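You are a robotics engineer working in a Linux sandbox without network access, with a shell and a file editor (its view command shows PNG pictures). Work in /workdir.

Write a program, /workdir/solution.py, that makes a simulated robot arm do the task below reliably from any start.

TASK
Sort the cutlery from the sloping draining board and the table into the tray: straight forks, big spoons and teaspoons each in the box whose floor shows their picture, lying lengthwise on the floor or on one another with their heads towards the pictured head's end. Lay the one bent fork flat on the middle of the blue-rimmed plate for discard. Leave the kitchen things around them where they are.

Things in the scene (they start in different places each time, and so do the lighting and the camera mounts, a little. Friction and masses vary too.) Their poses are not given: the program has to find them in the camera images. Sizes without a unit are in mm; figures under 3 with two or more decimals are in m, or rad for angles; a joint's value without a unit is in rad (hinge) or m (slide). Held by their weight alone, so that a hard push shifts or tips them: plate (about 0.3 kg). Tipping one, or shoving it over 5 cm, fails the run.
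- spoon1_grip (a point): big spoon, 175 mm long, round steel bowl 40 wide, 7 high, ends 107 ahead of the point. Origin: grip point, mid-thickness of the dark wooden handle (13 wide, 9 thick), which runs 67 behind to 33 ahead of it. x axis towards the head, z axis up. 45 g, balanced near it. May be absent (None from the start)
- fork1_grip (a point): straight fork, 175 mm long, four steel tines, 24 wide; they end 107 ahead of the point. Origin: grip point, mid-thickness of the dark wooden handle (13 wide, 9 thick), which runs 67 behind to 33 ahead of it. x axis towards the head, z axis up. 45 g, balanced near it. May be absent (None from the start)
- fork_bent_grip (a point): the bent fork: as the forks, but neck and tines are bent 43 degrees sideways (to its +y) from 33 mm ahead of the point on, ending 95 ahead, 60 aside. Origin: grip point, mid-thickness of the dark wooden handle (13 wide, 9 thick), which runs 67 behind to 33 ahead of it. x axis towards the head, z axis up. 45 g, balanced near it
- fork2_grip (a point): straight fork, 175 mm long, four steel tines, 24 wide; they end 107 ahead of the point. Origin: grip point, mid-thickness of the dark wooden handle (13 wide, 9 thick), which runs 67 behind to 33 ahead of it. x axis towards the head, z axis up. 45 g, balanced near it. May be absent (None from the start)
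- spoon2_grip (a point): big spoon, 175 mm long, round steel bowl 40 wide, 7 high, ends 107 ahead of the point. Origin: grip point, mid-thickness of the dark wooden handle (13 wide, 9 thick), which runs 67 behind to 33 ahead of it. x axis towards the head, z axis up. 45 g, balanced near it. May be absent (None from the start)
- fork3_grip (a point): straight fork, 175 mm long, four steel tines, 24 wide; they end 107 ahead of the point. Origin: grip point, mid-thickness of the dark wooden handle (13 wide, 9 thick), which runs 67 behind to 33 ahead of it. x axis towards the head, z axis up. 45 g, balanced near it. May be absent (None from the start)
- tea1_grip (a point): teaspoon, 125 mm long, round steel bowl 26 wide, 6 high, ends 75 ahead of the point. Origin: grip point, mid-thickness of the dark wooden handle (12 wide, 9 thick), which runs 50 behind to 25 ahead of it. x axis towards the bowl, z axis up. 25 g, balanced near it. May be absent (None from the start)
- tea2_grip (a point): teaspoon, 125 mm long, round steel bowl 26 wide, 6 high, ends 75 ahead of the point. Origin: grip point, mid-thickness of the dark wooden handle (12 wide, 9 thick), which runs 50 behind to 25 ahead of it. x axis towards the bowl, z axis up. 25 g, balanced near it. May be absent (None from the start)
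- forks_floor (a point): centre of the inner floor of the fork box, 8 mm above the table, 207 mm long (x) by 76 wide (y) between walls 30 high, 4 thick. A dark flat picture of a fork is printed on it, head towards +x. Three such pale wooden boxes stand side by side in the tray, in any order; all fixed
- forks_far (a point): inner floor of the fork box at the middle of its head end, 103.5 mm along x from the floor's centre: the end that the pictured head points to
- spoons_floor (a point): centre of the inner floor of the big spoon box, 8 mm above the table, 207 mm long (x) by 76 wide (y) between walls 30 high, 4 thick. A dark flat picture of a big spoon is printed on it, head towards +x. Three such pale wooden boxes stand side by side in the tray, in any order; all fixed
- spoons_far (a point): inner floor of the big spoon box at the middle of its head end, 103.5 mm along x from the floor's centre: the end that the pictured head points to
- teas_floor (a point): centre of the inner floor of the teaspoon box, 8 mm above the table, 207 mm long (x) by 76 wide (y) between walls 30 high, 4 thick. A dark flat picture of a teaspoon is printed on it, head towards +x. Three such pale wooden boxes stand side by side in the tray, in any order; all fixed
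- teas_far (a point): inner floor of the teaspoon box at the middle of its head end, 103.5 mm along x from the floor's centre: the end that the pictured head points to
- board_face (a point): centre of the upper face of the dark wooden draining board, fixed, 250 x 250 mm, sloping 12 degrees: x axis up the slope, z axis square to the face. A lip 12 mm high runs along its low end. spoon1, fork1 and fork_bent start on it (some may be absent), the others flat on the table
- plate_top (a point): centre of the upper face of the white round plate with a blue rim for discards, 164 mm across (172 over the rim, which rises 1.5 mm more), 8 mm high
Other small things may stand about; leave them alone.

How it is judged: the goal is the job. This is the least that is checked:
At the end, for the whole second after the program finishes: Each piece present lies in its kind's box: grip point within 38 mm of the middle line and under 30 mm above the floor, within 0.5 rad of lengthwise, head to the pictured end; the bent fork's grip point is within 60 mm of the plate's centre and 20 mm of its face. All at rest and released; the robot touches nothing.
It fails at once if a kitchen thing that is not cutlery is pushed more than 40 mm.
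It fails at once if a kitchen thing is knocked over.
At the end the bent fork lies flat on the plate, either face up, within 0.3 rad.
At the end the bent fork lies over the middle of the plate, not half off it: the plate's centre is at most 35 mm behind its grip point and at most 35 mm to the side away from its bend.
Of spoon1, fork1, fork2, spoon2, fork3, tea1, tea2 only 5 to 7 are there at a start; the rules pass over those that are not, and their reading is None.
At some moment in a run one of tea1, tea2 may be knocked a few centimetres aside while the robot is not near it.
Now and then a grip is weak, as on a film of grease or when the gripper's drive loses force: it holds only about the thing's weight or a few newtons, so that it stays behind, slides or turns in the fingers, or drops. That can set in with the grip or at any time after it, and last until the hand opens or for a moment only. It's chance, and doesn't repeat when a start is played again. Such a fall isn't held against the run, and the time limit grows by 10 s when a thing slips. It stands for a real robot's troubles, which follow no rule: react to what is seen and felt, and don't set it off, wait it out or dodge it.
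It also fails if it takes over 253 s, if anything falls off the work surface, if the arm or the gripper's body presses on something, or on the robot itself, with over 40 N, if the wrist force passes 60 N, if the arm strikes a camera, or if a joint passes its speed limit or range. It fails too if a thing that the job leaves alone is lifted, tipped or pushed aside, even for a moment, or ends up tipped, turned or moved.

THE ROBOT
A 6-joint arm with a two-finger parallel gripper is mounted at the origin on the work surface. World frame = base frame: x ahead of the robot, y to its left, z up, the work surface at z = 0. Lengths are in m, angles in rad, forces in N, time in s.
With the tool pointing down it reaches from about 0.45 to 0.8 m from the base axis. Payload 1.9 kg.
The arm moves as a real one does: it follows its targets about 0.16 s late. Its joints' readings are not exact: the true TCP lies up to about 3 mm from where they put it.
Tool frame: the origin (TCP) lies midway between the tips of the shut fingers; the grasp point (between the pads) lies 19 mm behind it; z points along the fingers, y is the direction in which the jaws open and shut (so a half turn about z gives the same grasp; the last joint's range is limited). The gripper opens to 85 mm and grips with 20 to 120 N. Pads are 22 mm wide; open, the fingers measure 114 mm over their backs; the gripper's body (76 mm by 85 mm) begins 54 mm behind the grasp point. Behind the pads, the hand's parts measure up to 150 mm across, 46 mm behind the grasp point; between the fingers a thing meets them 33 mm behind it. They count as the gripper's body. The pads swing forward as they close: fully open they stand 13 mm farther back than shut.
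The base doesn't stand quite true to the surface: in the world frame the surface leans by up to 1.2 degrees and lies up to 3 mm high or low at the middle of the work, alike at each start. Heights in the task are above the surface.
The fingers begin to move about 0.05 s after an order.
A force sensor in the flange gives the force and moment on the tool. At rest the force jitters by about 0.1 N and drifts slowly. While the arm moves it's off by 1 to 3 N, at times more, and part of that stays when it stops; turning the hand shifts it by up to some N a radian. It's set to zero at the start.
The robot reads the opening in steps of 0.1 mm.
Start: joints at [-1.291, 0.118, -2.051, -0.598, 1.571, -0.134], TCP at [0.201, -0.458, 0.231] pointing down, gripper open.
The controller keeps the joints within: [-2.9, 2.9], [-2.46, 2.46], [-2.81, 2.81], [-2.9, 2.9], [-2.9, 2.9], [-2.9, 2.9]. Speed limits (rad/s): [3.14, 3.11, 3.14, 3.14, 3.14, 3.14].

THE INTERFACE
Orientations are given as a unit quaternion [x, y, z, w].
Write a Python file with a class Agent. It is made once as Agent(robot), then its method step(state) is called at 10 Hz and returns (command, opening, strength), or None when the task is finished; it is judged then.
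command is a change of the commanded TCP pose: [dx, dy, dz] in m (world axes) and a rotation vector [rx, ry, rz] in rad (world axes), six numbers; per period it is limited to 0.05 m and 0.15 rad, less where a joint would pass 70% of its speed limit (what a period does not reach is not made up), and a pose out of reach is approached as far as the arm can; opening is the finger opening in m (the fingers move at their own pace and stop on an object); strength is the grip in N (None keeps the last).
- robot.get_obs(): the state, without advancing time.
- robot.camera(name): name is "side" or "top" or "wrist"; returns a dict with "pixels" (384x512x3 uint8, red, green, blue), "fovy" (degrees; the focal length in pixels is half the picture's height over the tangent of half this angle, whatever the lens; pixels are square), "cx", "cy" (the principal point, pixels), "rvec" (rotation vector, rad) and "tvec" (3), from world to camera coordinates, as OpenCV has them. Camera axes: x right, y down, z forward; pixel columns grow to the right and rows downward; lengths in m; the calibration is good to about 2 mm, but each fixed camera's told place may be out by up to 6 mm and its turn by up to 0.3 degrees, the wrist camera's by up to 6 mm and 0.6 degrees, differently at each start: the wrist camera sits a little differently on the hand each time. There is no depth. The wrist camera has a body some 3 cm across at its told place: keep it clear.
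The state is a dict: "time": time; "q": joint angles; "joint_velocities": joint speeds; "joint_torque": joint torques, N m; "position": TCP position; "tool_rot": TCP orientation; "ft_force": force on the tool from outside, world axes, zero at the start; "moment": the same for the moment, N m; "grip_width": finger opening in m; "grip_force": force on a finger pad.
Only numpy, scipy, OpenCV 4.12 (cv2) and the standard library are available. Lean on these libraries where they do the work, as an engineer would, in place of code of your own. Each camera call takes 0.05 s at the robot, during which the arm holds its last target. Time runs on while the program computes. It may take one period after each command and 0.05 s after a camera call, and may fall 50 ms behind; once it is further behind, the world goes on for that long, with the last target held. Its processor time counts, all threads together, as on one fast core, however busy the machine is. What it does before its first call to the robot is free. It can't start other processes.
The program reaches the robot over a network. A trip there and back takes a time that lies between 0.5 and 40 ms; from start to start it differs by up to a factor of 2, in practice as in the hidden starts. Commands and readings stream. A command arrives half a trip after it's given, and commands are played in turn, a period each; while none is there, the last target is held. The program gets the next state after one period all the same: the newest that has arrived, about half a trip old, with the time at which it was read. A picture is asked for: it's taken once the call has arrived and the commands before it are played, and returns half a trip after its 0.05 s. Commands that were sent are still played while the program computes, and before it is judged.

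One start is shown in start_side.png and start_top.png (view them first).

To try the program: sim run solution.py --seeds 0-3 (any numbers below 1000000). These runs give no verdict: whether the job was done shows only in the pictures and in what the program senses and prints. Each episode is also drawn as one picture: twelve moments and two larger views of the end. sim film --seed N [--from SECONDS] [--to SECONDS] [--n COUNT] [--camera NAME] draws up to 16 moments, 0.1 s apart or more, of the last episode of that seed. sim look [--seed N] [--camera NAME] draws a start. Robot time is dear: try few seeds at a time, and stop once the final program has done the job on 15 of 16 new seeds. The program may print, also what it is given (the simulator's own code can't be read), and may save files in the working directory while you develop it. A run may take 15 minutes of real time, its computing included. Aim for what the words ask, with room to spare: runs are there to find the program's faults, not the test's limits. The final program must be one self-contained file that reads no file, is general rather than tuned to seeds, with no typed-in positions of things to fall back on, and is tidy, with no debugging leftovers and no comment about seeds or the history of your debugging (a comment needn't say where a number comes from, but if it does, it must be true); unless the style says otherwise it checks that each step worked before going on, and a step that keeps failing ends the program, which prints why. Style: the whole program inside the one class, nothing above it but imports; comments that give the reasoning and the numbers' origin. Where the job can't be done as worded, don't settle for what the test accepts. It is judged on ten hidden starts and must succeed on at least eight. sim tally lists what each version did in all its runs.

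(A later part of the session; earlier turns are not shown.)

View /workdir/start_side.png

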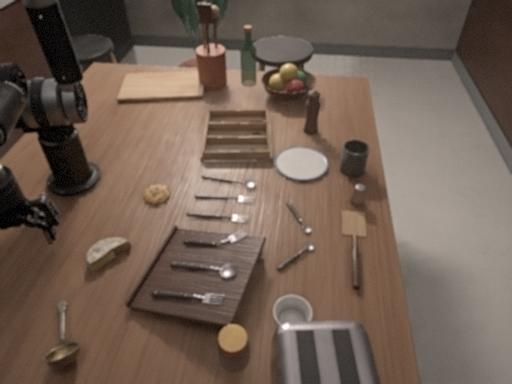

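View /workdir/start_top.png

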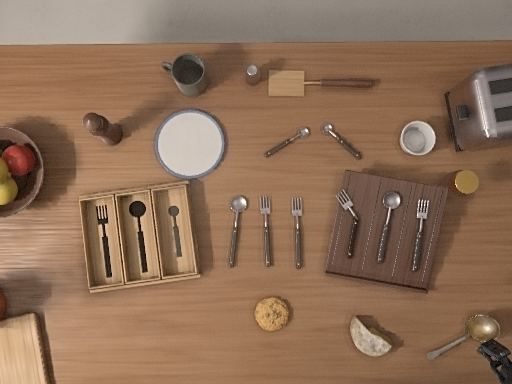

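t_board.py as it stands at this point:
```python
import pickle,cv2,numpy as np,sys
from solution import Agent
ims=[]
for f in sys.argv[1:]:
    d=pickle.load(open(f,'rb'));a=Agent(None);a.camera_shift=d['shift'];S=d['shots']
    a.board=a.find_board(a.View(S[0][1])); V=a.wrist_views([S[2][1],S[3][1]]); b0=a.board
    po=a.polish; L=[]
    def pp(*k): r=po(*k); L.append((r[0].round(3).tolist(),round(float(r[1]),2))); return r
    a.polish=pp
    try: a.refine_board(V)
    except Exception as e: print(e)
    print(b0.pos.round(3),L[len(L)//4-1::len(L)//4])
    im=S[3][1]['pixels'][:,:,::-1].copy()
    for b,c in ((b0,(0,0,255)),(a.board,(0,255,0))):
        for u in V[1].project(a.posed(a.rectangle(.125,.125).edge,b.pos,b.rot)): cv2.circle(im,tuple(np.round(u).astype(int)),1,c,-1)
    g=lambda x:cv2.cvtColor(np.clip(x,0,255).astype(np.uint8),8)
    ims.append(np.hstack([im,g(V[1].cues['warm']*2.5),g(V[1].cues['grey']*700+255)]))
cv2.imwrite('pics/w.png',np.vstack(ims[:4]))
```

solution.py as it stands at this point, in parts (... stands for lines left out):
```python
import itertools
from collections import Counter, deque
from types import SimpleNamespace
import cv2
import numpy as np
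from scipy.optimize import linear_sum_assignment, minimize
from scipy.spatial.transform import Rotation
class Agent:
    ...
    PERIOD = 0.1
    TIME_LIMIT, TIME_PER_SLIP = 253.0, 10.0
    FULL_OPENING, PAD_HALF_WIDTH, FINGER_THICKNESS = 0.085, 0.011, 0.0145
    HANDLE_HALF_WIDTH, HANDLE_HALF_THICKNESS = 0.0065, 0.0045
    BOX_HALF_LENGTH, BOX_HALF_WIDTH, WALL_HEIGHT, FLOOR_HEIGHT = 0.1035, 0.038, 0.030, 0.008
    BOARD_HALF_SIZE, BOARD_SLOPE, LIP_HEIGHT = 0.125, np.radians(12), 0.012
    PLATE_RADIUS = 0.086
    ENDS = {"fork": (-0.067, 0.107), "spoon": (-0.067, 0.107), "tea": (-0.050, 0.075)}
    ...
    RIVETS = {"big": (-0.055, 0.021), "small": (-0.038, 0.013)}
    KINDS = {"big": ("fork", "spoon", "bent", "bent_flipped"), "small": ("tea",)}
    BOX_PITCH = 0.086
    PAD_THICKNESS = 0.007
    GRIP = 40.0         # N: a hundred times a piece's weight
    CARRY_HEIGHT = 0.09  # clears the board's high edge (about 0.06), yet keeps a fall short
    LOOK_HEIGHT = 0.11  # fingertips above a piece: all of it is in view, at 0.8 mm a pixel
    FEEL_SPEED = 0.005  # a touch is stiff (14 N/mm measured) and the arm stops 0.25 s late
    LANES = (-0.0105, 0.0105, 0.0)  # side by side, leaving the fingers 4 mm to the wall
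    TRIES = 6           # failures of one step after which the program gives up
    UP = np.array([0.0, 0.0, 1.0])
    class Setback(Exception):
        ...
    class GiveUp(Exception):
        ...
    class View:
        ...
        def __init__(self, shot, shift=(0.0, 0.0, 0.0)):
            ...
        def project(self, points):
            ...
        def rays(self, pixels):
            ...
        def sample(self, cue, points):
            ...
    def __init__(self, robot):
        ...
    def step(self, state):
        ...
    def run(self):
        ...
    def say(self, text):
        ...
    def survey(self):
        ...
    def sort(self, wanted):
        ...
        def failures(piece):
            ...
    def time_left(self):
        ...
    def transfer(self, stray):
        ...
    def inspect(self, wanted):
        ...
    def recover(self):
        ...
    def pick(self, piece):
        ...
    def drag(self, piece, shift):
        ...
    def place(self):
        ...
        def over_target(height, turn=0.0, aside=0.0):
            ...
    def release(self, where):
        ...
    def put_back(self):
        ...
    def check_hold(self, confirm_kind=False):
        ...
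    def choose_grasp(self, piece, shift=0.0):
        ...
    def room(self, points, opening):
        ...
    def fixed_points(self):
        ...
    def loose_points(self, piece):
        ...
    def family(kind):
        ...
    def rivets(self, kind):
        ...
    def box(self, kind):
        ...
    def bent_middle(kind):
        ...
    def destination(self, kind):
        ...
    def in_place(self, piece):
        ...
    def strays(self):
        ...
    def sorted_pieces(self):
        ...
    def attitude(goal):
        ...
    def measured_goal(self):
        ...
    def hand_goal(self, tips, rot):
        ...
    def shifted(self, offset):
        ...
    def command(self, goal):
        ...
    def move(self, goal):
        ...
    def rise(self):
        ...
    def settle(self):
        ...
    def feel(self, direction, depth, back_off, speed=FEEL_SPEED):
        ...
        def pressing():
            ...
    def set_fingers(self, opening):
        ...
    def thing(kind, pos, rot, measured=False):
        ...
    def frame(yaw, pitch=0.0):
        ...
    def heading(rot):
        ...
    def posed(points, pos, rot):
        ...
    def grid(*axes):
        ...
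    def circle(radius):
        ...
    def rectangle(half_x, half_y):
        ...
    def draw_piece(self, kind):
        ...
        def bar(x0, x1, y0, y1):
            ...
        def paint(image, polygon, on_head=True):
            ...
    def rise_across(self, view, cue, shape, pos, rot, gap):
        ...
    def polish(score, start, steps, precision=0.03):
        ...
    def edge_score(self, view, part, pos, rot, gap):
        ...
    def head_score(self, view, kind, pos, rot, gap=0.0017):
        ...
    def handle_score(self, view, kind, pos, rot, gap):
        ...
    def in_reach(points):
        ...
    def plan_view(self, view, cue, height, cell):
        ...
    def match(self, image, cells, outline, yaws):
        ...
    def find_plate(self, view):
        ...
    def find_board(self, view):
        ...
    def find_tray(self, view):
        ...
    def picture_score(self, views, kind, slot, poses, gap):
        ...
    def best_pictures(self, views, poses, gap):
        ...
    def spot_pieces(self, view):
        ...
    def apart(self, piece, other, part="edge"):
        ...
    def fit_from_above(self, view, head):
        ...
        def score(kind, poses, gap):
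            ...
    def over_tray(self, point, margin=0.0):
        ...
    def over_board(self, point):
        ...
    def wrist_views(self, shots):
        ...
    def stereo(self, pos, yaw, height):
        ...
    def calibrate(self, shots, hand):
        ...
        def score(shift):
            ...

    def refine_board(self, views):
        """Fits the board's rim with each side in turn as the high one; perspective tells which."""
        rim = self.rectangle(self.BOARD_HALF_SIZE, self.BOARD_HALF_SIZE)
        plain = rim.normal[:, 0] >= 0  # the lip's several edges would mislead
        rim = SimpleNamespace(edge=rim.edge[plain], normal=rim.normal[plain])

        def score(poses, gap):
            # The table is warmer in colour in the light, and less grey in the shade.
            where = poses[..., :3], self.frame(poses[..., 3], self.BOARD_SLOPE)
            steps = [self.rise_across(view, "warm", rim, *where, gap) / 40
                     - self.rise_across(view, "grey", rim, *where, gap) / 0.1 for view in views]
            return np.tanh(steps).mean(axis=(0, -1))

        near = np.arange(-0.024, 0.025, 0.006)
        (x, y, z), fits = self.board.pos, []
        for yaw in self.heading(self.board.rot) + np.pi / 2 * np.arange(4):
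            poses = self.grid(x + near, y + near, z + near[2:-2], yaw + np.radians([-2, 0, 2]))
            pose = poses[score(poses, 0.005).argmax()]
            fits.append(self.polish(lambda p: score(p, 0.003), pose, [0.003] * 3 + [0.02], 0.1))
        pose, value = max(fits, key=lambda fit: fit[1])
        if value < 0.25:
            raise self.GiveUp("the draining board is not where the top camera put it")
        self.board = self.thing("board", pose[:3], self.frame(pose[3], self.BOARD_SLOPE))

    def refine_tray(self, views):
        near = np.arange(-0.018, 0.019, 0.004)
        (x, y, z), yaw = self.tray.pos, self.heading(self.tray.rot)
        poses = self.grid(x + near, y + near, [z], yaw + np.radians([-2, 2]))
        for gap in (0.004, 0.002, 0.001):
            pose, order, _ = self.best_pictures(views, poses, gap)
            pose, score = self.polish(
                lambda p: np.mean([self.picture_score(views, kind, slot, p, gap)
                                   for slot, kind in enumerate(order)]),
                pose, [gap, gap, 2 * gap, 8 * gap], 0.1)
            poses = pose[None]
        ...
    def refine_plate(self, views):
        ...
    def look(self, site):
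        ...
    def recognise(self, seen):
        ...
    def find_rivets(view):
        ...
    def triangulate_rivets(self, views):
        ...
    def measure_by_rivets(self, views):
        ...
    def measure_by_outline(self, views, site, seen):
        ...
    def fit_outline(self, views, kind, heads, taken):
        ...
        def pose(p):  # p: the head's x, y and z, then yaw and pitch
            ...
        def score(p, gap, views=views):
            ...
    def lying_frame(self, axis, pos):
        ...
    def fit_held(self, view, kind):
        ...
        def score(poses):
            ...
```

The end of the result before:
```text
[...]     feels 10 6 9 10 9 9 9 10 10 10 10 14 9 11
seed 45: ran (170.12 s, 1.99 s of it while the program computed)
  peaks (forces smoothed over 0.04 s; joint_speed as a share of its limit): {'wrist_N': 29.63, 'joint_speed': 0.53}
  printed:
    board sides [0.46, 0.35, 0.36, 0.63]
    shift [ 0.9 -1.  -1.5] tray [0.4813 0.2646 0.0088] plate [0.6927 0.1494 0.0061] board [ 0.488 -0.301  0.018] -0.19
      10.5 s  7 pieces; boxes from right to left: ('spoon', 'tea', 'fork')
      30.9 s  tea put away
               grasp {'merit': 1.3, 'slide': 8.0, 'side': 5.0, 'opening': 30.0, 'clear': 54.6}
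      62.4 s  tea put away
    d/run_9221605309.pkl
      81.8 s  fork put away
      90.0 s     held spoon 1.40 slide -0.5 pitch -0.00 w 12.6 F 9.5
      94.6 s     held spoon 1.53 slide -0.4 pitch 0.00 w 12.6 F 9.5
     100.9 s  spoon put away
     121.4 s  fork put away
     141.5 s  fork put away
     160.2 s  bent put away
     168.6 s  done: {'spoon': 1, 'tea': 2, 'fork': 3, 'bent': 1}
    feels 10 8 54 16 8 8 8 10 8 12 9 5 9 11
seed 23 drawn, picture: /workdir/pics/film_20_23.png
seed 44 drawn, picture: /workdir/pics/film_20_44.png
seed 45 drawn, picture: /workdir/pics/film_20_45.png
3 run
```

```bash
cd /workdir; python3 t_board.py d/run_9221596311.pkl d/run_9221605309.pkl d/run_9221701046.pkl
```

View /workdir/pics/w.png

```text
[ 0.488 -0.306  0.036] [([0.481, -0.324, 0.047, 1.452], 0.28), ([0.492, -0.313, 0.023, 3.008], 0.29), ([0.489, -0.291, 0.029, 4.503], 0.27), ([0.491, -0.303, 0.02, 6.144], 0.43)]
[ 0.482 -0.306  0.036] [([0.489, -0.308, 0.019, 1.438], 0.46), ([0.502, -0.314, 0.042, 2.977], 0.35), ([0.49, -0.292, 0.026, 4.487], 0.36), ([0.488, -0.301, 0.018, 6.095], 0.63)]
[ 0.476 -0.306  0.036] [([0.477, -0.308, 0.029, 1.399], 0.37), ([0.491, -0.314, 0.037, 2.948], 0.33), ([0.481, -0.293, 0.026, 4.481], 0.34), ([0.476, -0.305, 0.033, 6.081], 0.55)]
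```

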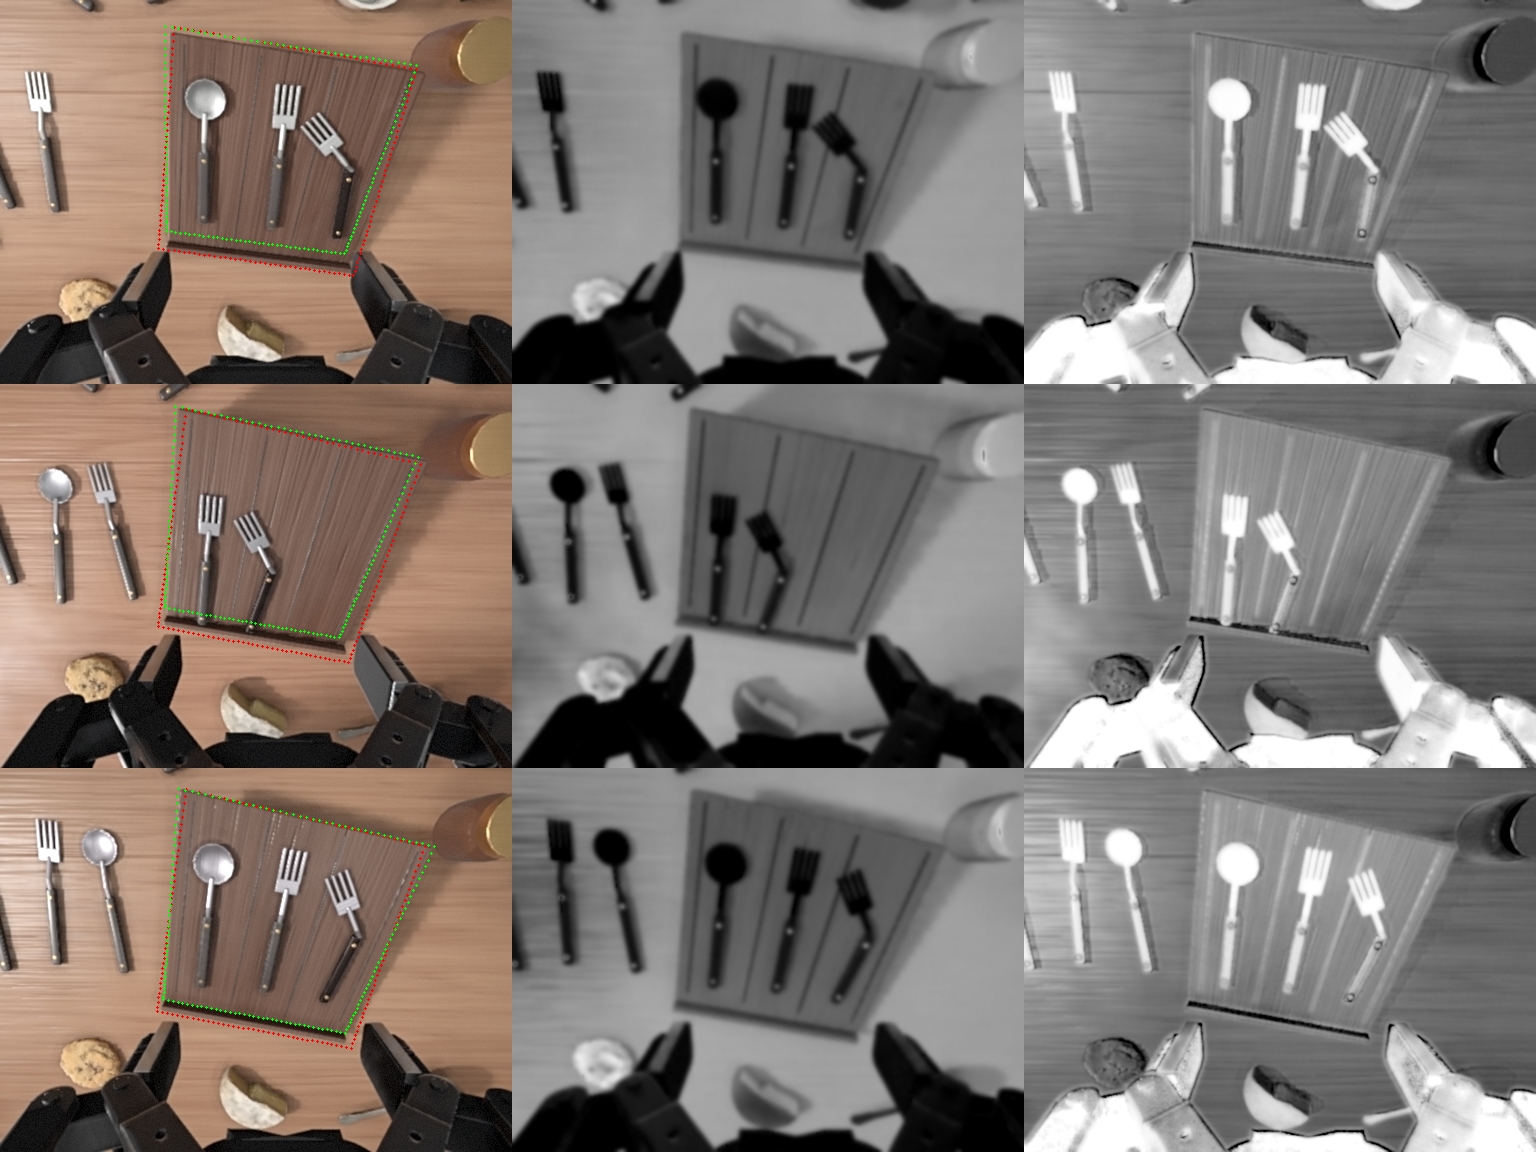

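```bash
cd /workdir; python3 - <<'E'
s=open('solution.py').read()
def rep(a,b):
    global s
    assert a in s,a
    s=s.replace(a,b)
rep('''        def score(poses, gap):
            # The table is warmer in colour in the light, and less grey in the shade.
            where = poses[..., :3], self.frame(poses[..., 3], self.BOARD_SLOPE)
            steps = [self.rise_across(view, "warm", rim, *where, gap) / 40
                     - self.rise_across(view, "grey", rim, *where, gap) / 0.1 for view in views]
''','''        def score(poses, gaps):
            # The table is warmer in colour in the light, and less grey in the shade. A groove
            # runs just inside the rim; unlike the rim it makes no step over a wide gap.
            where = poses[..., :3], self.frame(poses[..., 3], self.BOARD_SLOPE)
            steps = [self.rise_across(view, "warm", rim, *where, gap) / 40
                     - self.rise_across(view, "grey", rim, *where, gap) / 0.1
                     for view in views for gap in gaps]
''')
rep('''            pose = poses[score(poses, 0.005).argmax()]
            fits.append(self.polish(lambda p: score(p, 0.003), pose, [0.003] * 3 + [0.02], 0.1))
''','''            pose = poses[score(poses, (0.005, 0.008)).argmax()]
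            fits.append(self.polish(lambda p: score(p, (0.002, 0.004, 0.006)), pose,
                                    [0.004] * 3 + [0.02], 0.1))
''')
rep("if value < 0.25:\n            raise self.GiveUp(\"the draining board is not where","if value < 0.2:\n            raise self.GiveUp(\"the draining board is not where")
open('solution.py','w').write(s)
E
time python3 t_board.py d/run_9221596311.pkl d/run_9221605309.pkl d/run_9221701046.pkl d/run_9221500239.pkl d/run_9221339008.pkl
```

```text
[ 0.488 -0.306  0.036] [([0.482, -0.319, 0.046, 1.418], 0.29), ([0.489, -0.312, 0.02, 3.003], 0.31), ([0.489, -0.303, 0.026, 4.593], 0.29), ([0.487, -0.303, 0.021, 6.141], 0.43)]
[ 0.482 -0.306  0.036] [([0.489, -0.307, 0.02, 1.439], 0.48), ([0.499, -0.312, 0.037, 2.969], 0.39), ([0.491, -0.291, 0.031, 4.487], 0.4), ([0.489, -0.301, 0.019, 6.095], 0.61)]
[ 0.476 -0.306  0.036] [([0.477, -0.308, 0.028, 1.407], 0.4), ([0.491, -0.314, 0.04, 2.947], 0.36), ([0.48, -0.297, 0.025, 4.484], 0.37), ([0.476, -0.305, 0.032, 6.082], 0.55)]
[ 0.47  -0.306  0.036] [([0.483, -0.315, 0.031, 1.494], 0.43), ([0.485, -0.31, 0.014, 3.014], 0.47), ([0.488, -0.308, 0.018, 4.524], 0.45), ([0.482, -0.308, 0.031, 6.15], 0.68)]
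[ 0.476 -0.306  0.036] [([0.478, -0.31, 0.031, 1.417], 0.35), ([0.487, -0.313, 0.032, 2.941], 0.36), ([0.482, -0.294, 0.026, 4.473], 0.31), ([0.476, -0.305, 0.032, 6.079], 0.52)]

real	0m3.409s
user	0m3.801s
sys	0m0.423s
```

```bash
cd /workdir; cat > v10.py <<'E'
import pickle,cv2,numpy as np,sys
from solution import Agent
for f in sys.argv[1:]:
    d=pickle.load(open(f,'rb'));a=Agent(None);a.camera_shift=d['shift'];a.tray=d['tray'];a.plate=d['plate'];a.board=b=d['board'];S=d['shots']
    out=[]
    for i in range(3,len(S)):
        if S[i][0]==S[i-1][0]=='wrist' and (i==3 or S[i][3]==S[i-1][3]=='look' and S[i][2]['time']-S[i-1][2]['time']<1.2 and S[i][2]['position'][1]<-.2):
            out+=[(i,round(float(b.pos[2]+((p.pos-b.pos)@b.rot[:,2]-.0045)/b.rot[2,2]),4)) for p in a.measure_by_rivets(a.wrist_views([S[i-1][1],S[i][1]])) if a.over_board(p.pos)]
    print(b.pos.round(3),out)
    V=a.wrist_views([S[2][1],S[3][1]])
    y=np.arange(.10,.15,.003)
    for sg in(1,-1):
      P=a.posed(np.array([[[x,sg*t,0] for x in np.linspace(-.08,.1,20)] for t in y]),b.pos,b.rot)
      print(V[1].sample('warm',P).mean(1).round().astype(int),V[1].sample('rgb',P)[...,0].mean(1).round().astype(int))
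E
python3 v10.py d/run_9221596311.pkl d/run_9221605309.pkl d/run_9221701046.pkl
```

```text
[ 0.491 -0.303  0.02 ] [(3, 0.034), (3, 0.034), (3, 0.031), (33, 0.0345), (33, 0.0341), (33, 0.0359), (39, 0.0332), (39, 0.0335), (45, 0.033)]
[33 33 29 32 38 40 41 45 54 58 59 60 61 61 61 61 61] [128 129 109 126 130 131 129 158 176 177 179 180 184 187 189 189 190]
[26 27 30 32 35 36 36 31 31 37 40 41 40 43 45 47 47] [ 81  87  92  94  97 102 108 110 103 115 120 119 108 122 124 130 131]
[ 0.488 -0.301  0.018] [(3, 0.0312), (3, 0.0321), (39, 0.0334), (39, 0.0334), (45, 0.0324)]
[36 35 30 26 33 36 37 40 50 58 61 61 62 63 64 64 64] [135 128 131 136 143 144 138 153 170 174 178 179 183 187 188 188 188]
[40 40 39 40 40 40 37 30 30 37 40 40 40 43 46 47 48] [122 119 115 115 119 117 118 123 110 120 120 121 112 119 122 128 130]
[ 0.476 -0.305  0.033] [(3, 0.033), (3, 0.0319), (3, 0.0328), (33, 0.0332), (33, 0.0332), (33, 0.0333), (39, 0.0324), (39, 0.0326), (45, 0.0317)]
[32 34 33 28 30 35 37 38 46 55 59 59 60 60 60 60 60] [134 134 130 115 127 132 132 134 166 173 178 179 182 187 189 190 191]
[37 38 36 30 30 36 38 38 39 43 46 48 49 52 54 57 59] [125 125 119 124 112 125 126 127 121 119 124 130 134 142 152 159 165]
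```

```bash
cd /workdir; python3 - <<'E'
s=open('solution.py').read()
def rep(a,b):
    global s
    assert a in s,a
    s=s.replace(a,b)
rep('''        self.board = self.thing("board", pose[:3], self.frame(pose[3], self.BOARD_SLOPE))
''','''        self.board = self.thing("board", pose[:3], self.frame(pose[3], self.BOARD_SLOPE))
        # A rim in shade is faint and gives the height poorly; the pieces on the face do better.
        lying = [p.pos for p in self.measure_by_rivets(views) if self.over_board(p.pos)]
        if lying:
            def on_face(p):  # p: x, y and yaw
                normal = self.frame(p[2], self.BOARD_SLOPE)[:, 2]
                above = np.median((lying - np.r_[p[:2], 0]) @ normal) - self.HANDLE_HALF_THICKNESS
                return np.r_[p[:2], above / normal[2], p[2]]

            pose = on_face(self.polish(lambda p: score(on_face(p), (0.002, 0.004, 0.006)),
                                       pose[[0, 1, 3]], [0.004, 0.004, 0.02], 0.1)[0])
            self.board = self.thing("board", pose[:3], self.frame(pose[3], self.BOARD_SLOPE))
''')
open('solution.py','w').write(s)
s=open('t_board.py').read()
s=s.replace("a.board=a.find_board","a.tray=d['tray'];a.plate=d['plate'];a.board=a.find_board").replace("L[len(L)//4-1::len(L)//4]","L[3:],a.board.pos.round(3)")
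open('t_board.py','w').write(s)
E
python3 t_board.py d/run_9221596311.pkl d/run_9221605309.pkl d/run_9221701046.pkl d/run_9221500239.pkl d/run_9221339008.pkl; cat solution.py
```

```text
[ 0.488 -0.306  0.036] [([0.487, -0.303, 0.021, 6.141], 0.43), ([0.485, -0.305, 6.117], 0.33)] [ 0.485 -0.305  0.033]
[ 0.482 -0.306  0.036] [([0.489, -0.301, 0.019, 6.095], 0.61), ([0.486, -0.306, 6.097], 0.57)] [ 0.486 -0.306  0.031]
[ 0.476 -0.306  0.036] [([0.476, -0.305, 0.032, 6.082], 0.55), ([0.476, -0.305, 6.082], 0.55)] [ 0.476 -0.305  0.033]
[ 0.47  -0.306  0.036] [([0.482, -0.308, 0.031, 6.15], 0.68), ([0.482, -0.308, 6.149], 0.68)] [ 0.482 -0.308  0.032]
[ 0.476 -0.306  0.036] [([0.476, -0.305, 0.032, 6.079], 0.52), ([0.476, -0.305, 6.078], 0.52)] [ 0.476 -0.305  0.033]
import itertools
from collections import Counter, deque
from types import SimpleNamespace

import cv2
import numpy as np
from scipy.optimize import linear_sum_assignment, minimize
from scipy.spatial.transform import Rotation


class Agent:
    """Sorts the cutlery into the tray and lays the bent fork on the plate.

    The top camera finds everything roughly. What has to be exact is then measured with two
    wrist pictures taken a few centimetres apart, and the last millimetres down are felt.
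    The plan is a generator that yields one hand goal per period: [x, y, z, yaw, tilt about
    world x, tilt about world y]. A thing's pose is `pos` and `rot` (its axes as columns).
    Lengths are in m, except in the shape drawings, which are in mm.
    """

    # From the task's description.
    PERIOD = 0.1
    TIME_LIMIT, TIME_PER_SLIP = 253.0, 10.0
    FULL_OPENING, PAD_HALF_WIDTH, FINGER_THICKNESS = 0.085, 0.011, 0.0145
    HANDLE_HALF_WIDTH, HANDLE_HALF_THICKNESS = 0.0065, 0.0045
    BOX_HALF_LENGTH, BOX_HALF_WIDTH, WALL_HEIGHT, FLOOR_HEIGHT = 0.1035, 0.038, 0.030, 0.008
    BOARD_HALF_SIZE, BOARD_SLOPE, LIP_HEIGHT = 0.125, np.radians(12), 0.012
    PLATE_RADIUS = 0.086
    ENDS = {"fork": (-0.067, 0.107), "spoon": (-0.067, 0.107), "tea": (-0.050, 0.075)}

    # Measured in wrist pictures. Each handle has two brass rivets, 12 mm from its ends; a
    # box's picture is life size and centred on the floor.
    RIVETS = {"big": (-0.055, 0.021), "small": (-0.038, 0.013)}
    KINDS = {"big": ("fork", "spoon", "bent", "bent_flipped"), "small": ("tea",)}
    BOX_PITCH = 0.086
    PAD_THICKNESS = 0.007

    GRIP = 40.0         # N: a hundred times a piece's weight
    CARRY_HEIGHT = 0.09  # clears the board's high edge (about 0.06), yet keeps a fall short
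    LOOK_HEIGHT = 0.11  # fingertips above a piece: all of it is in view, at 0.8 mm a pixel
    FEEL_SPEED = 0.005  # a touch is stiff (14 N/mm measured) and the arm stops 0.25 s late
    LANES = (-0.0105, 0.0105, 0.0)  # side by side, leaving the fingers 4 mm to the wall
    TRIES = 6           # failures of one step after which the program gives up
    UP = np.array([0.0, 0.0, 1.0])

    class Setback(Exception):
        """A step went wrong; looking again and retrying may put it right."""

    class GiveUp(Exception):
        """The job cannot be finished."""

    class View:
        """One picture with its camera model and the colour cues drawn from it."""

        def __init__(self, shot, shift=(0.0, 0.0, 0.0)):
            self.rot = Rotation.from_rotvec(shot["rvec"]).as_matrix()
            self.origin = self.rot.T @ (np.asarray(shift) - np.ravel(shot["tvec"]))
            self.rgb = shot["pixels"].astype(np.float32)
            self.focal = self.rgb.shape[0] / 2 / np.tan(np.radians(shot["fovy"]) / 2)
            self.centre = np.array([shot["cx"], shot["cy"]])
            red, green, blue = cv2.split(cv2.GaussianBlur(self.rgb, (0, 0), 0.8))
            light = (red + green + blue) / 3
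            self.cues = {
                "rgb": self.rgb,
                "tone": 24 * np.sqrt(self.rgb),               # as rgb, with shadows brought up
                "light": np.log(light + 15),
                "warm": red - blue,                           # high on bare table wood
                "grey": (blue - red) / (blue + red + 10),     # steel 0, wood -0.1 to -0.4
                "pale": (2 * green - red - blue) / (light + 15),  # tray above 0, table below
            }
            # Brass rivets are small spots that are yellower than their surroundings.
            self.cues["rivet"] = (cv2.GaussianBlur(green - blue, (0, 0), 1.3)
                                  - cv2.GaussianBlur(green - blue, (0, 0), 3.0))
            # Steel is colourless and, unlike handles and printed pictures, not dark.
            self.cues["steel"] = (np.clip((self.cues["grey"] + 0.12) / 0.06, 0, 1)
                                  * np.clip((light - 45) / 25, 0, 1))
            self.cues["handle"] = (np.clip((35 - self.cues["warm"]) / 15, 0, 1)
                                   * np.clip((150 - light) / 40, 0, 1))

        def project(self, points):
            local = (points - self.origin) @ self.rot.T
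            return local[..., :2] / local[..., 2:] * self.focal + self.centre

        def rays(self, pixels):
            rays = np.c_[(pixels - self.centre) / self.focal, np.ones(len(pixels))] @ self.rot
            return rays / np.linalg.norm(rays, axis=1, keepdims=True)

        def sample(self, cue, points):
            """The cue's value at world points of shape (..., N, 3)."""
            image, pixels = self.cues[cue], self.project(points).astype(np.float32)
            pixels = pixels.reshape(-1, *pixels.shape[-2:])
            values = np.concatenate([  # remap takes fewer than 32767 rows at a time
                cv2.remap(image, pixels[row:row + 30000], None, cv2.INTER_LINEAR,
                          borderMode=cv2.BORDER_REPLICATE) for row in range(0, len(pixels), 30000)])
            return values.reshape(points.shape[:-1] + image.shape[2:])

    def __init__(self, robot):
        self.robot = robot
        self.shapes = {kind: self.draw_piece(kind) for kinds in self.KINDS.values()
                       for kind in kinds}
        self.plan = self.state = self.goal = self.home = None
        self.opening = self.FULL_OPENING
        self.recent = deque(maxlen=5)  # (goal, force) over the last half second
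        self.camera_shift = np.zeros(3)
        self.tray = self.plate = self.board = self.held = None
        self.pieces = []               # where each piece was last seen or is thought to be
        self.unseen = []               # where pieces were put down but then not seen
        self.falls = []                # where pieces have slipped from the fingers
        self.false_alarms = []         # where the wrist camera found nothing loose after all

    def step(self, state):
        self.state = state
        if self.plan is None:
            self.goal = self.home = self.measured_goal()
            self.plan = self.run()
        self.recent.append((self.goal, np.array(state["ft_force"])))
        goal = next(self.plan, None)
        if goal is None:
            return None
        turn = (self.attitude(goal) * self.attitude(self.goal).inv()).as_rotvec()
        command = np.r_[goal[:3] - self.goal[:3], turn]
        self.goal = goal
        return command, self.opening, self.GRIP

    # ------------------------------------------------------------------ the job

    def run(self):
        try:
            wanted = yield from self.survey()
            yield from self.sort(wanted)
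        except (self.GiveUp, self.Setback) as reason:
            self.say(f"stopping: {reason}")
        else:
            self.say(f"done: {dict(self.sorted_pieces())}")

    def say(self, text):
        print(f"{self.state['time']:6.1f} s  {text}")

    def survey(self):
        """Finds the fixtures and the pieces; returns how many pieces there are."""
        top = self.View(self.robot.camera("top"))
        first, hand = self.robot.camera("wrist"), self.robot.get_obs()
        self.plate = self.find_plate(top)
        self.tray = self.find_tray(top)
        self.board = self.find_board(top)
        self.pieces = self.spot_pieces(top)
        of_board = yield from self.stereo(self.board.pos + [0.015, 0, 0], 0.0, 0.2)
        of_tray = yield from self.stereo(self.tray.pos, self.heading(self.tray.rot), 0.13)
        of_plate = yield from self.stereo(self.plate.pos - [0.03, 0, 0], 0.0, 0.14)
        self.calibrate([first] + of_tray + of_plate, hand)
        self.refine_board(self.wrist_views(of_board))
        self.refine_tray(self.wrist_views(of_tray))
        self.refine_plate(self.wrist_views(of_plate))
        self.say(f"{len(self.pieces)} pieces; boxes from right to left: {self.tray.order}")
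        return len(self.pieces)

    def sort(self, wanted):
        """Moves strays until a last inspection finds none."""
        failed_at = []

        def failures(piece):
            return sum(np.linalg.norm(piece.pos - pos) < 0.05 for pos in failed_at)

        while True:
            if not self.strays() and self.time_left() > 15:  # an inspection takes about 10 s
                yield from self.inspect(wanted)
            if not self.strays():
                break
            # Teaspoons first: they are short enough to fall into a wrong box, and are easier
            # to get out of an empty one. Then outwards from the tray, so that few pieces are
            # carried over loose ones. A stubborn piece comes last.
            stray = min(self.strays(), key=lambda p: (
                failures(p) >= 3, p.kind != "tea" or self.over_board(p.pos),
                np.linalg.norm(p.pos - self.tray.pos)))
            if failures(stray) >= self.TRIES:
                raise self.GiveUp(f"{failures(stray)} attempts on the {stray.kind} have failed")
            if self.time_left() < 12:
                raise self.GiveUp("no time left for another piece")
            try:
                yield from self.transfer(stray)
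            except self.Setback as reason:
                self.say(str(reason))
                failed_at.append(stray.pos)
                yield from self.recover()
        if self.sorted_pieces().total() < wanted:
            raise self.GiveUp(f"of {wanted} pieces, only {dict(self.sorted_pieces())} were "
                              "seen in place, and the rest cannot be found")

    def time_left(self):
        return self.TIME_LIMIT + self.TIME_PER_SLIP * len(self.falls) - self.state["time"]

    def transfer(self, stray):
        piece = yield from self.look(stray)
        if piece is None:
            self.say(f"no {stray.kind} where one was expected")
            self.false_alarms.append(stray.pos)
        elif self.in_place(piece):
            self.say(f"the {piece.kind} already lies in its place")
        else:
            yield from self.pick(piece)
            target = yield from self.place()
            piece = yield from self.look(target)
            if piece is None:
                self.unseen.append(target)
                raise self.Setback(f"the {target.kind} is not seen where it was put")
            if not self.in_place(piece):
                raise self.Setback(f"the {piece.kind} does not lie as it should")
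            self.say(f"{piece.kind} put away")

    def inspect(self, wanted):
        """Looks at the whole table from out of the top camera's way, then into the tray.

        If a piece is still missing, looks where pieces fell, from new sides: a finger or a
        wall may have hidden it before.
        """
        yield from self.move(self.home)
        yield from self.settle()
        for piece in self.spot_pieces(self.View(self.robot.camera("top"))):
            if sum(np.linalg.norm(piece.pos - pos) < 0.02 for pos in self.false_alarms) < 2:
                self.pieces.append(piece)
        if self.strays():
            return
        yield from self.look(self.thing("tray", self.tray.pos - 0.015 * self.tray.rot[:, 0],
                                        self.tray.rot))
        for fall, turn in itertools.product(self.falls[::-1], (1.3, -1.3)):
            if self.strays() or self.sorted_pieces().total() >= wanted or self.time_left() < 20:
                break
            yield from self.look(self.thing(fall.kind, fall.pos, fall.rot @ self.frame(turn)))

    def recover(self):
        """Gets the hand empty and clear of things after a setback."""
        if self.held:
            yield from self.put_back()
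        yield from self.rise()

    # ------------------------------------------------------------------ handling

    def pick(self, piece):
        grasp = self.choose_grasp(piece)
        if grasp.merit < -0.002:
            shift = max((0.008, -0.008, 0.014, -0.014, 0.02, -0.02),
                        key=lambda y: self.choose_grasp(piece, y).merit)
            if self.choose_grasp(piece, shift).merit > grasp.merit + 0.002:
                yield from self.drag(piece, shift)
                raise self.Setback(f"no room for the fingers; dragged the {piece.kind} aside")
        self.opening, normal = grasp.opening, piece.rot[:, 2]
        # Fingertips level with the handle's underside.
        tips = piece.pos + piece.rot @ [grasp.slide, grasp.side, -self.HANDLE_HALF_THICKNESS]
        yield from self.move(self.hand_goal(tips + (grasp.clear + 0.025) * normal, piece.rot))
        yield from self.move(self.hand_goal(tips + grasp.clear * normal, piece.rot))
        # The pads swing up to 1 mm forward as they close, and would wedge against the ground.
        yield from self.feel(-normal, grasp.clear + 0.006, 0.0016)
        yield from self.set_fingers(0.0)
        if abs(self.state["grip_width"] - 2 * self.HANDLE_HALF_WIDTH) > 0.005:
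            width = self.state["grip_width"]
            yield from self.set_fingers(width + 0.012)
            raise self.Setback(f"missed the {piece.kind}'s handle: grip {width * 1e3:.1f} mm")
        self.pieces = [other for other in self.pieces if other is not piece]
        self.held = SimpleNamespace(kind=piece.kind, slide=grasp.slide, pitch=0.0, origin=piece)
        yield from self.move(self.shifted(normal * (self.CARRY_HEIGHT - self.goal[2]) / normal[2]))
        yield from self.check_hold(confirm_kind=True)

    def drag(self, piece, shift):
        """Presses the shut fingers on a handle and draws it sideways by `shift`."""
        away = np.sign(shift) * piece.rot[:, 1]
        # Stand a little to the free side, with the hand turned so as to clear what is fixed.
        stances, fixed = [], self.fixed_points()
        for turn, offset in itertools.product((0.0, 0.8, -0.8, 1.57, -1.57), (0.003, 0.006, 0.009)):
            rot = self.frame(self.heading(piece.rot) + turn)
            tips = piece.pos + offset * away + self.HANDLE_HALF_THICKNESS * self.UP
            room = self.room((fixed - tips) @ rot, 0.0).min()
            stances.append((min(room, 0.003) - 0.1 * offset - 0.0005 * abs(turn), room, tips, rot))
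        _, room, tips, rot = max(stances, key=lambda stance: stance[0])
        if room < 0:
            raise self.Setback(f"the hand cannot get at the {piece.kind}")
        self.opening = 0.0
        for height in (0.07, 0.007):
            yield from self.move(self.hand_goal(tips + height * self.UP, rot))
        yield from self.settle()
< truncated lines 285-904 >
...ntrast < 20:
            raise self.GiveUp("the wrist camera does not see the fingers")

    def refine_board(self, views):
        """Fits the board's rim with each side in turn as the high one; perspective tells which."""
        rim = self.rectangle(self.BOARD_HALF_SIZE, self.BOARD_HALF_SIZE)
        plain = rim.normal[:, 0] >= 0  # the lip's several edges would mislead
        rim = SimpleNamespace(edge=rim.edge[plain], normal=rim.normal[plain])

        def score(poses, gaps):
            # The table is warmer in colour in the light, and less grey in the shade. A groove
            # runs just inside the rim; unlike the rim it makes no step over a wide gap.
            where = poses[..., :3], self.frame(poses[..., 3], self.BOARD_SLOPE)
            steps = [self.rise_across(view, "warm", rim, *where, gap) / 40
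                     - self.rise_across(view, "grey", rim, *where, gap) / 0.1
                     for view in views for gap in gaps]
            return np.tanh(steps).mean(axis=(0, -1))

        near = np.arange(-0.024, 0.025, 0.006)
        (x, y, z), fits = self.board.pos, []
        for yaw in self.heading(self.board.rot) + np.pi / 2 * np.arange(4):
            poses = self.grid(x + near, y + near, z + near[2:-2], yaw + np.radians([-2, 0, 2]))
            pose = poses[score(poses, (0.005, 0.008)).argmax()]
            fits.append(self.polish(lambda p: score(p, (0.002, 0.004, 0.006)), pose,
                                    [0.004] * 3 + [0.02], 0.1))
        pose, value = max(fits, key=lambda fit: fit[1])
        if value < 0.2:
            raise self.GiveUp("the draining board is not where the top camera put it")
        self.board = self.thing("board", pose[:3], self.frame(pose[3], self.BOARD_SLOPE))
        # A rim in shade is faint and gives the height poorly; the pieces on the face do better.
        lying = [p.pos for p in self.measure_by_rivets(views) if self.over_board(p.pos)]
        if lying:
            def on_face(p):  # p: x, y and yaw
                normal = self.frame(p[2], self.BOARD_SLOPE)[:, 2]
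                above = np.median((lying - np.r_[p[:2], 0]) @ normal) - self.HANDLE_HALF_THICKNESS
                return np.r_[p[:2], above / normal[2], p[2]]

            pose = on_face(self.polish(lambda p: score(on_face(p), (0.002, 0.004, 0.006)),
                                       pose[[0, 1, 3]], [0.004, 0.004, 0.02], 0.1)[0])
            self.board = self.thing("board", pose[:3], self.frame(pose[3], self.BOARD_SLOPE))

    def refine_tray(self, views):
        near = np.arange(-0.018, 0.019, 0.004)
        (x, y, z), yaw = self.tray.pos, self.heading(self.tray.rot)
        poses = self.grid(x + near, y + near, [z], yaw + np.radians([-2, 2]))
        for gap in (0.004, 0.002, 0.001):
            pose, order, _ = self.best_pictures(views, poses, gap)
            pose, score = self.polish(
                lambda p: np.mean([self.picture_score(views, kind, slot, p, gap)
                                   for slot, kind in enumerate(order)]),
                pose, [gap, gap, 2 * gap, 8 * gap], 0.1)
            poses = pose[None]
        if score < 0.3:
            raise self.GiveUp("the tray's pictures are not where the top camera put them")
        self.tray = SimpleNamespace(pos=pose[:3], rot=self.frame(pose[3]), order=order)

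    def refine_plate(self, views):
        rim, pos = self.circle(self.PLATE_RADIUS), self.plate.pos
        for gap in (0.012, 0.004, 0.0015):
            pos, score = self.polish(
                lambda p: np.mean([self.rise_across(view, "warm", rim, p, np.eye(3), gap)
                                   for view in views]), pos, [gap / 2] * 3)
        if score < 15:
            raise self.GiveUp("the plate is not where the top camera put it")
        self.plate.pos = pos

    def look(self, site):
        """Measures the pieces around a site and brings the list of pieces up to date.

        If the site is a listed piece, returns it as now seen, or else None.
        """
        shots = yield from self.stereo(site.pos, self.heading(site.rot), self.LOOK_HEIGHT)
        views = self.wrist_views(shots)
        seen = self.measure_by_rivets(views)
        if site.kind in self.shapes and id(site) not in self.recognise(seen):
            # Only the upper face has rivets, and a piece that fell may have turned over.
            seen += self.measure_by_outline(views, site, seen)
        now = self.recognise(seen)
        # Close by, a piece that is not seen has gone, unless it was in place: it may be covered.
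        self.pieces = seen + [
            old for old in self.pieces if id(old) not in now
            and (self.in_place(old) or np.linalg.norm(old.pos - site.pos) > 0.04)]
        return now.get(id(site))

    def recognise(self, seen):
        """Pairs listed pieces, by their id, with those just seen. A guess's kind may be wrong."""
        far = 0.08  # more than a knock or a bounce usually moves a piece
        cost = np.full((len(self.pieces), len(seen)), far)
        for (i, old), (j, new) in itertools.product(enumerate(self.pieces), enumerate(seen)):
            if old.kind == new.kind or not (old.measured or self.in_place(new)):
                distance = np.linalg.norm(old.pos - new.pos)
                # A piece in place is likelier to have been covered than to have moved.
                moved = distance > 0.004 and self.in_place(old)
                cost[i, j] = min(distance + 0.015 * moved, far)
        return {id(self.pieces[i]): seen[j] for i, j in zip(*linear_sum_assignment(cost))
                if cost[i, j] < far}

    @staticmethod
    def find_rivets(view):
        """Pixel positions of small yellow spots, strongest first."""
        spot = view.cues["rivet"]
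        peaks = (spot == cv2.dilate(spot, np.ones((7, 7), np.uint8))) & (spot > 2.5)
        peaks = sorted(np.argwhere(peaks[3:-3, 3:-3]) + 3, key=lambda p: -spot[tuple(p)])[:60]
        pixels = []
        for row, column in peaks:
            patch = spot[row - 3:row + 4, column - 3:column + 4]
            both_ways = np.minimum(patch, patch[::-1, ::-1])
            if max(both_ways[0].max(), both_ways[:, 0].max()) > 0.6 * spot[row, column]:
                continue  # a streak, such as the floor between two tines
            mass = cv2.moments(np.maximum(patch - 0.4 * spot[row, column], 0))
            pixels.append([column - 3 + mass["m10"] / mass["m00"],
                           row - 3 + mass["m01"] / mass["m00"]])
        return np.reshape(pixels, (-1, 2))

    def triangulate_rivets(self, views):
        """Points near the table where a rivet's rays from both views meet, with their spots."""
        (a, b), base = (v.rays(self.find_rivets(v)) for v in views), views[1].origin - views[0].origin
        cos = a @ b.T
        on_a, on_b, sin2 = (a @ base)[:, None], (b @ base)[None], np.maximum(1 - cos ** 2, 1e-9)
        near_a = views[0].origin + ((on_a - cos * on_b) / sin2)[..., None] * a[:, None]
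        near_b = views[1].origin + ((cos * on_a - on_b) / sin2)[..., None] * b[None]
        points = (near_a + near_b) / 2
        good = ((np.linalg.norm(near_a - near_b, axis=-1) < 0.002)
                & (points[..., 2] > -0.02) & (points[..., 2] < 0.09))
        return [(points[i, j], {(0, i), (1, j)}) for i, j in np.argwhere(good)]

    def measure_by_rivets(self, views):
        """Pieces as pairs of rivets with a handle between them and a head beyond."""
        fits = []
        nudges = self.grid((-0.002, 0, 0.002), (-0.0015, 0, 0.0015), (-0.003, 0, 0.003))
        for (rear, spots), (front, more) in itertools.permutations(
                self.triangulate_rivets(views), 2):
            length = np.linalg.norm(front - rear)
            for size, (rear_x, front_x) in self.RIVETS.items():
                if abs(length - (front_x - rear_x)) > 0.004 or abs((front - rear)[2]) > 0.7 * length:
                    continue
                between = rear + np.linspace(0.12, 0.88, 12)[:, None] * (front - rear)
                if max(np.median(view.sample("warm", between)) for view in views) > 25:
                    continue
                rot = self.lying_frame((front - rear) / length, (front + rear) / 2)
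                pos = (front + rear) / 2 - rot @ [(front_x + rear_x) / 2, 0,
                                                  self.HANDLE_HALF_THICKNESS]
                for kind in self.KINDS[size]:
                    score = np.mean([self.head_score(view, kind, pos + nudges @ rot.T, rot).max()
                                     for view in views])
                    # Rivets of different pieces can pair up by chance: favour what is known.
                    if any(p.measured and p.kind == kind and np.linalg.norm(p.pos - pos) < 0.005
                           for p in self.pieces):
                        score *= 1.4
                    fits.append((score, spots | more, self.thing(kind, pos, rot, True)))
        pieces, used = [], set()
        for score, spots, piece in sorted(fits, key=lambda fit: -fit[0]):
            # A piece in its box may be half covered; a stray is acted on and must be sure.
            if score > (0.3 if self.in_place(piece) else 0.45) and not spots & used:
                used |= spots
                pieces.append(piece)
        return pieces

    def measure_by_outline(self, views, site, seen):
        """Pieces near a site, other than those seen, whose outlines fit both views."""
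        view = views[0]
        cells = site.pos + self.grid(*[np.arange(-0.2, 0.2, 0.006)] * 2, [0.01])
        heads = cells[(view.sample("steel", cells) > 0.6)
                      & np.all(np.abs(view.project(cells) - view.centre) < view.centre, axis=1)]
        if not len(heads):
            return []
        # The printed pictures have the same outlines, and the teaspoon's is as grey as steel.
        taken = seen + [p for p in self.pieces if self.in_place(p)] + [
            self.thing(kind, self.box(kind) - np.mean(self.ENDS[kind]) * self.tray.rot[:, 0],
                       self.tray.rot) for kind in self.tray.order]
        # In the crowded tray, look only for the kind that is missed.
        kinds = [kind for kind in self.shapes if not self.over_tray(site.pos)
                 or self.family(kind) == self.family(site.kind)]
        fits = [fit for kind in kinds for fit in self.fit_outline(views, kind, heads, taken)]
        found = []
        for score, piece in sorted(fits, key=lambda fit: -fit[0]):
            # Dark on the dark board scores little; in the tray, chance fits score up to 0.5.
            enough = (0.3 if self.over_board(piece.pos) else
                      0.55 if self.over_tray(piece.pos) else 0.4)
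            if score > enough and all(self.apart(piece, other, "spine") > 0.006
                                      for other in taken + found):
                found.append(piece)
        return found

    def fit_outline(self, views, kind, heads, taken):
        """Scored poses for a piece with its head at one of the given points."""
        shape = self.shapes[kind]

        def pose(p):  # p: the head's x, y and z, then yaw and pitch
            rot = self.frame(p[..., 3], p[..., 4])
            return p[..., :3] - rot @ shape.steel.mean(axis=0), rot

        def score(p, gap, views=views):
            pos, rot = pose(p)
            fits = [self.head_score(view, kind, pos, rot, gap)
                    * self.handle_score(view, kind, pos, rot, gap) for view in views]
            return np.mean(fits, axis=0) * (1 - 0.3 * np.abs(p[..., 4]))  # level if in doubt

        # First lying level in one view, and only where the handle's middle is dark...
        yaws = np.radians(np.arange(0, 360, 4))
        spines = self.posed(shape.spine[::3] - shape.steel.mean(axis=0), heads[:, None],
                            self.frame(yaws))
        head, yaw = np.nonzero(views[0].sample("handle", spines).mean(axis=-1) > 0.6)
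        rough = np.c_[heads[head], yaws[yaw], 0 * yaw][::len(yaw) // 6000 + 1]
        if not len(rough):
            return []
        tried, fits = list(taken), []
        for start in rough[np.argsort(-score(rough, 0.004, views[:1]))[:80]]:
            guess = self.thing(kind, *pose(start))
            if len(fits) == 4 or any(self.apart(guess, other) < 0.005 for other in tried):
                continue
            tried.append(guess)
            # ...then at every height along that view's ray and every pitch, in both views.
            ray = start[:3] - views[0].origin
            poses = np.array([[*(start[:3] + ray * (z - start[2]) / ray[2]), start[3] + turn, pitch]
                              for z, turn, pitch in self.grid(np.arange(0, 0.075, 0.006),
                                                              np.arange(-0.12, 0.13, 0.04),
                                                              np.arange(-0.45, 0.46, 0.15))])
            best = poses[score(poses, 0.003).argmax()]
            for gap in (0.003, 0.0012):
                best, value = self.polish(lambda p: score(p, gap), best,
                                          np.array([1, 1, 2, 10, 30]) * gap, 0.1)
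            pos, rot = pose(best)
            fits.append((value, self.thing(kind, pos, self.lying_frame(rot[:, 0], pos), True)))
        return fits

    def lying_frame(self, axis, pos):
        """Axes of a piece along `axis` that lies flat on whatever is under `pos`."""
        up = self.board.rot[:, 2] if self.over_board(pos) else self.UP
        side = np.cross(up, axis)
        side /= np.linalg.norm(side)
        return np.c_[axis, side, np.cross(axis, side)]

    def fit_held(self, view, kind):
        """Slide and pitch of the held piece; the pads leave it no other way to move."""
        axes = Rotation.from_quat(self.state["tool_rot"]).as_matrix() * [1, -1, -1]
        grip = self.state["position"] + 0.004 * axes[:, 2]  # half a handle above the tips
        rivets = np.array([[x, 0, self.HANDLE_HALF_THICKNESS] for x in self.rivets(kind)])

        def score(poses):
            slide, pitch, side = np.moveaxis(poses, -1, 0)
            rot = axes @ self.frame(0.0, pitch)
            pos = grip - slide[..., None] * rot[..., 0] + side[..., None] * axes[:, 1]
            # The head's outline alone says little about depth. The rivets pin the pose down,
            # and of two poses that fit alike the unturned one is the likelier.
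            spots = view.sample("rivet", self.posed(rivets, pos, rot)).sum(axis=-1)
            return (self.head_score(view, kind, pos, rot) * (1 + spots / 40)
                    * (1 - 0.5 * np.abs(pitch)))

        poses = self.grid(self.held.slide + np.arange(-0.02, 0.021, 0.002),
                          np.arange(-0.5, 0.51, 0.05), (-0.001, 0.001))
        (slide, pitch, _), value = self.polish(score, poses[score(poses).argmax()],
                                               [0.001, 0.03, 0.001])
        return SimpleNamespace(kind=kind, score=value, slide=slide, pitch=pitch)
```

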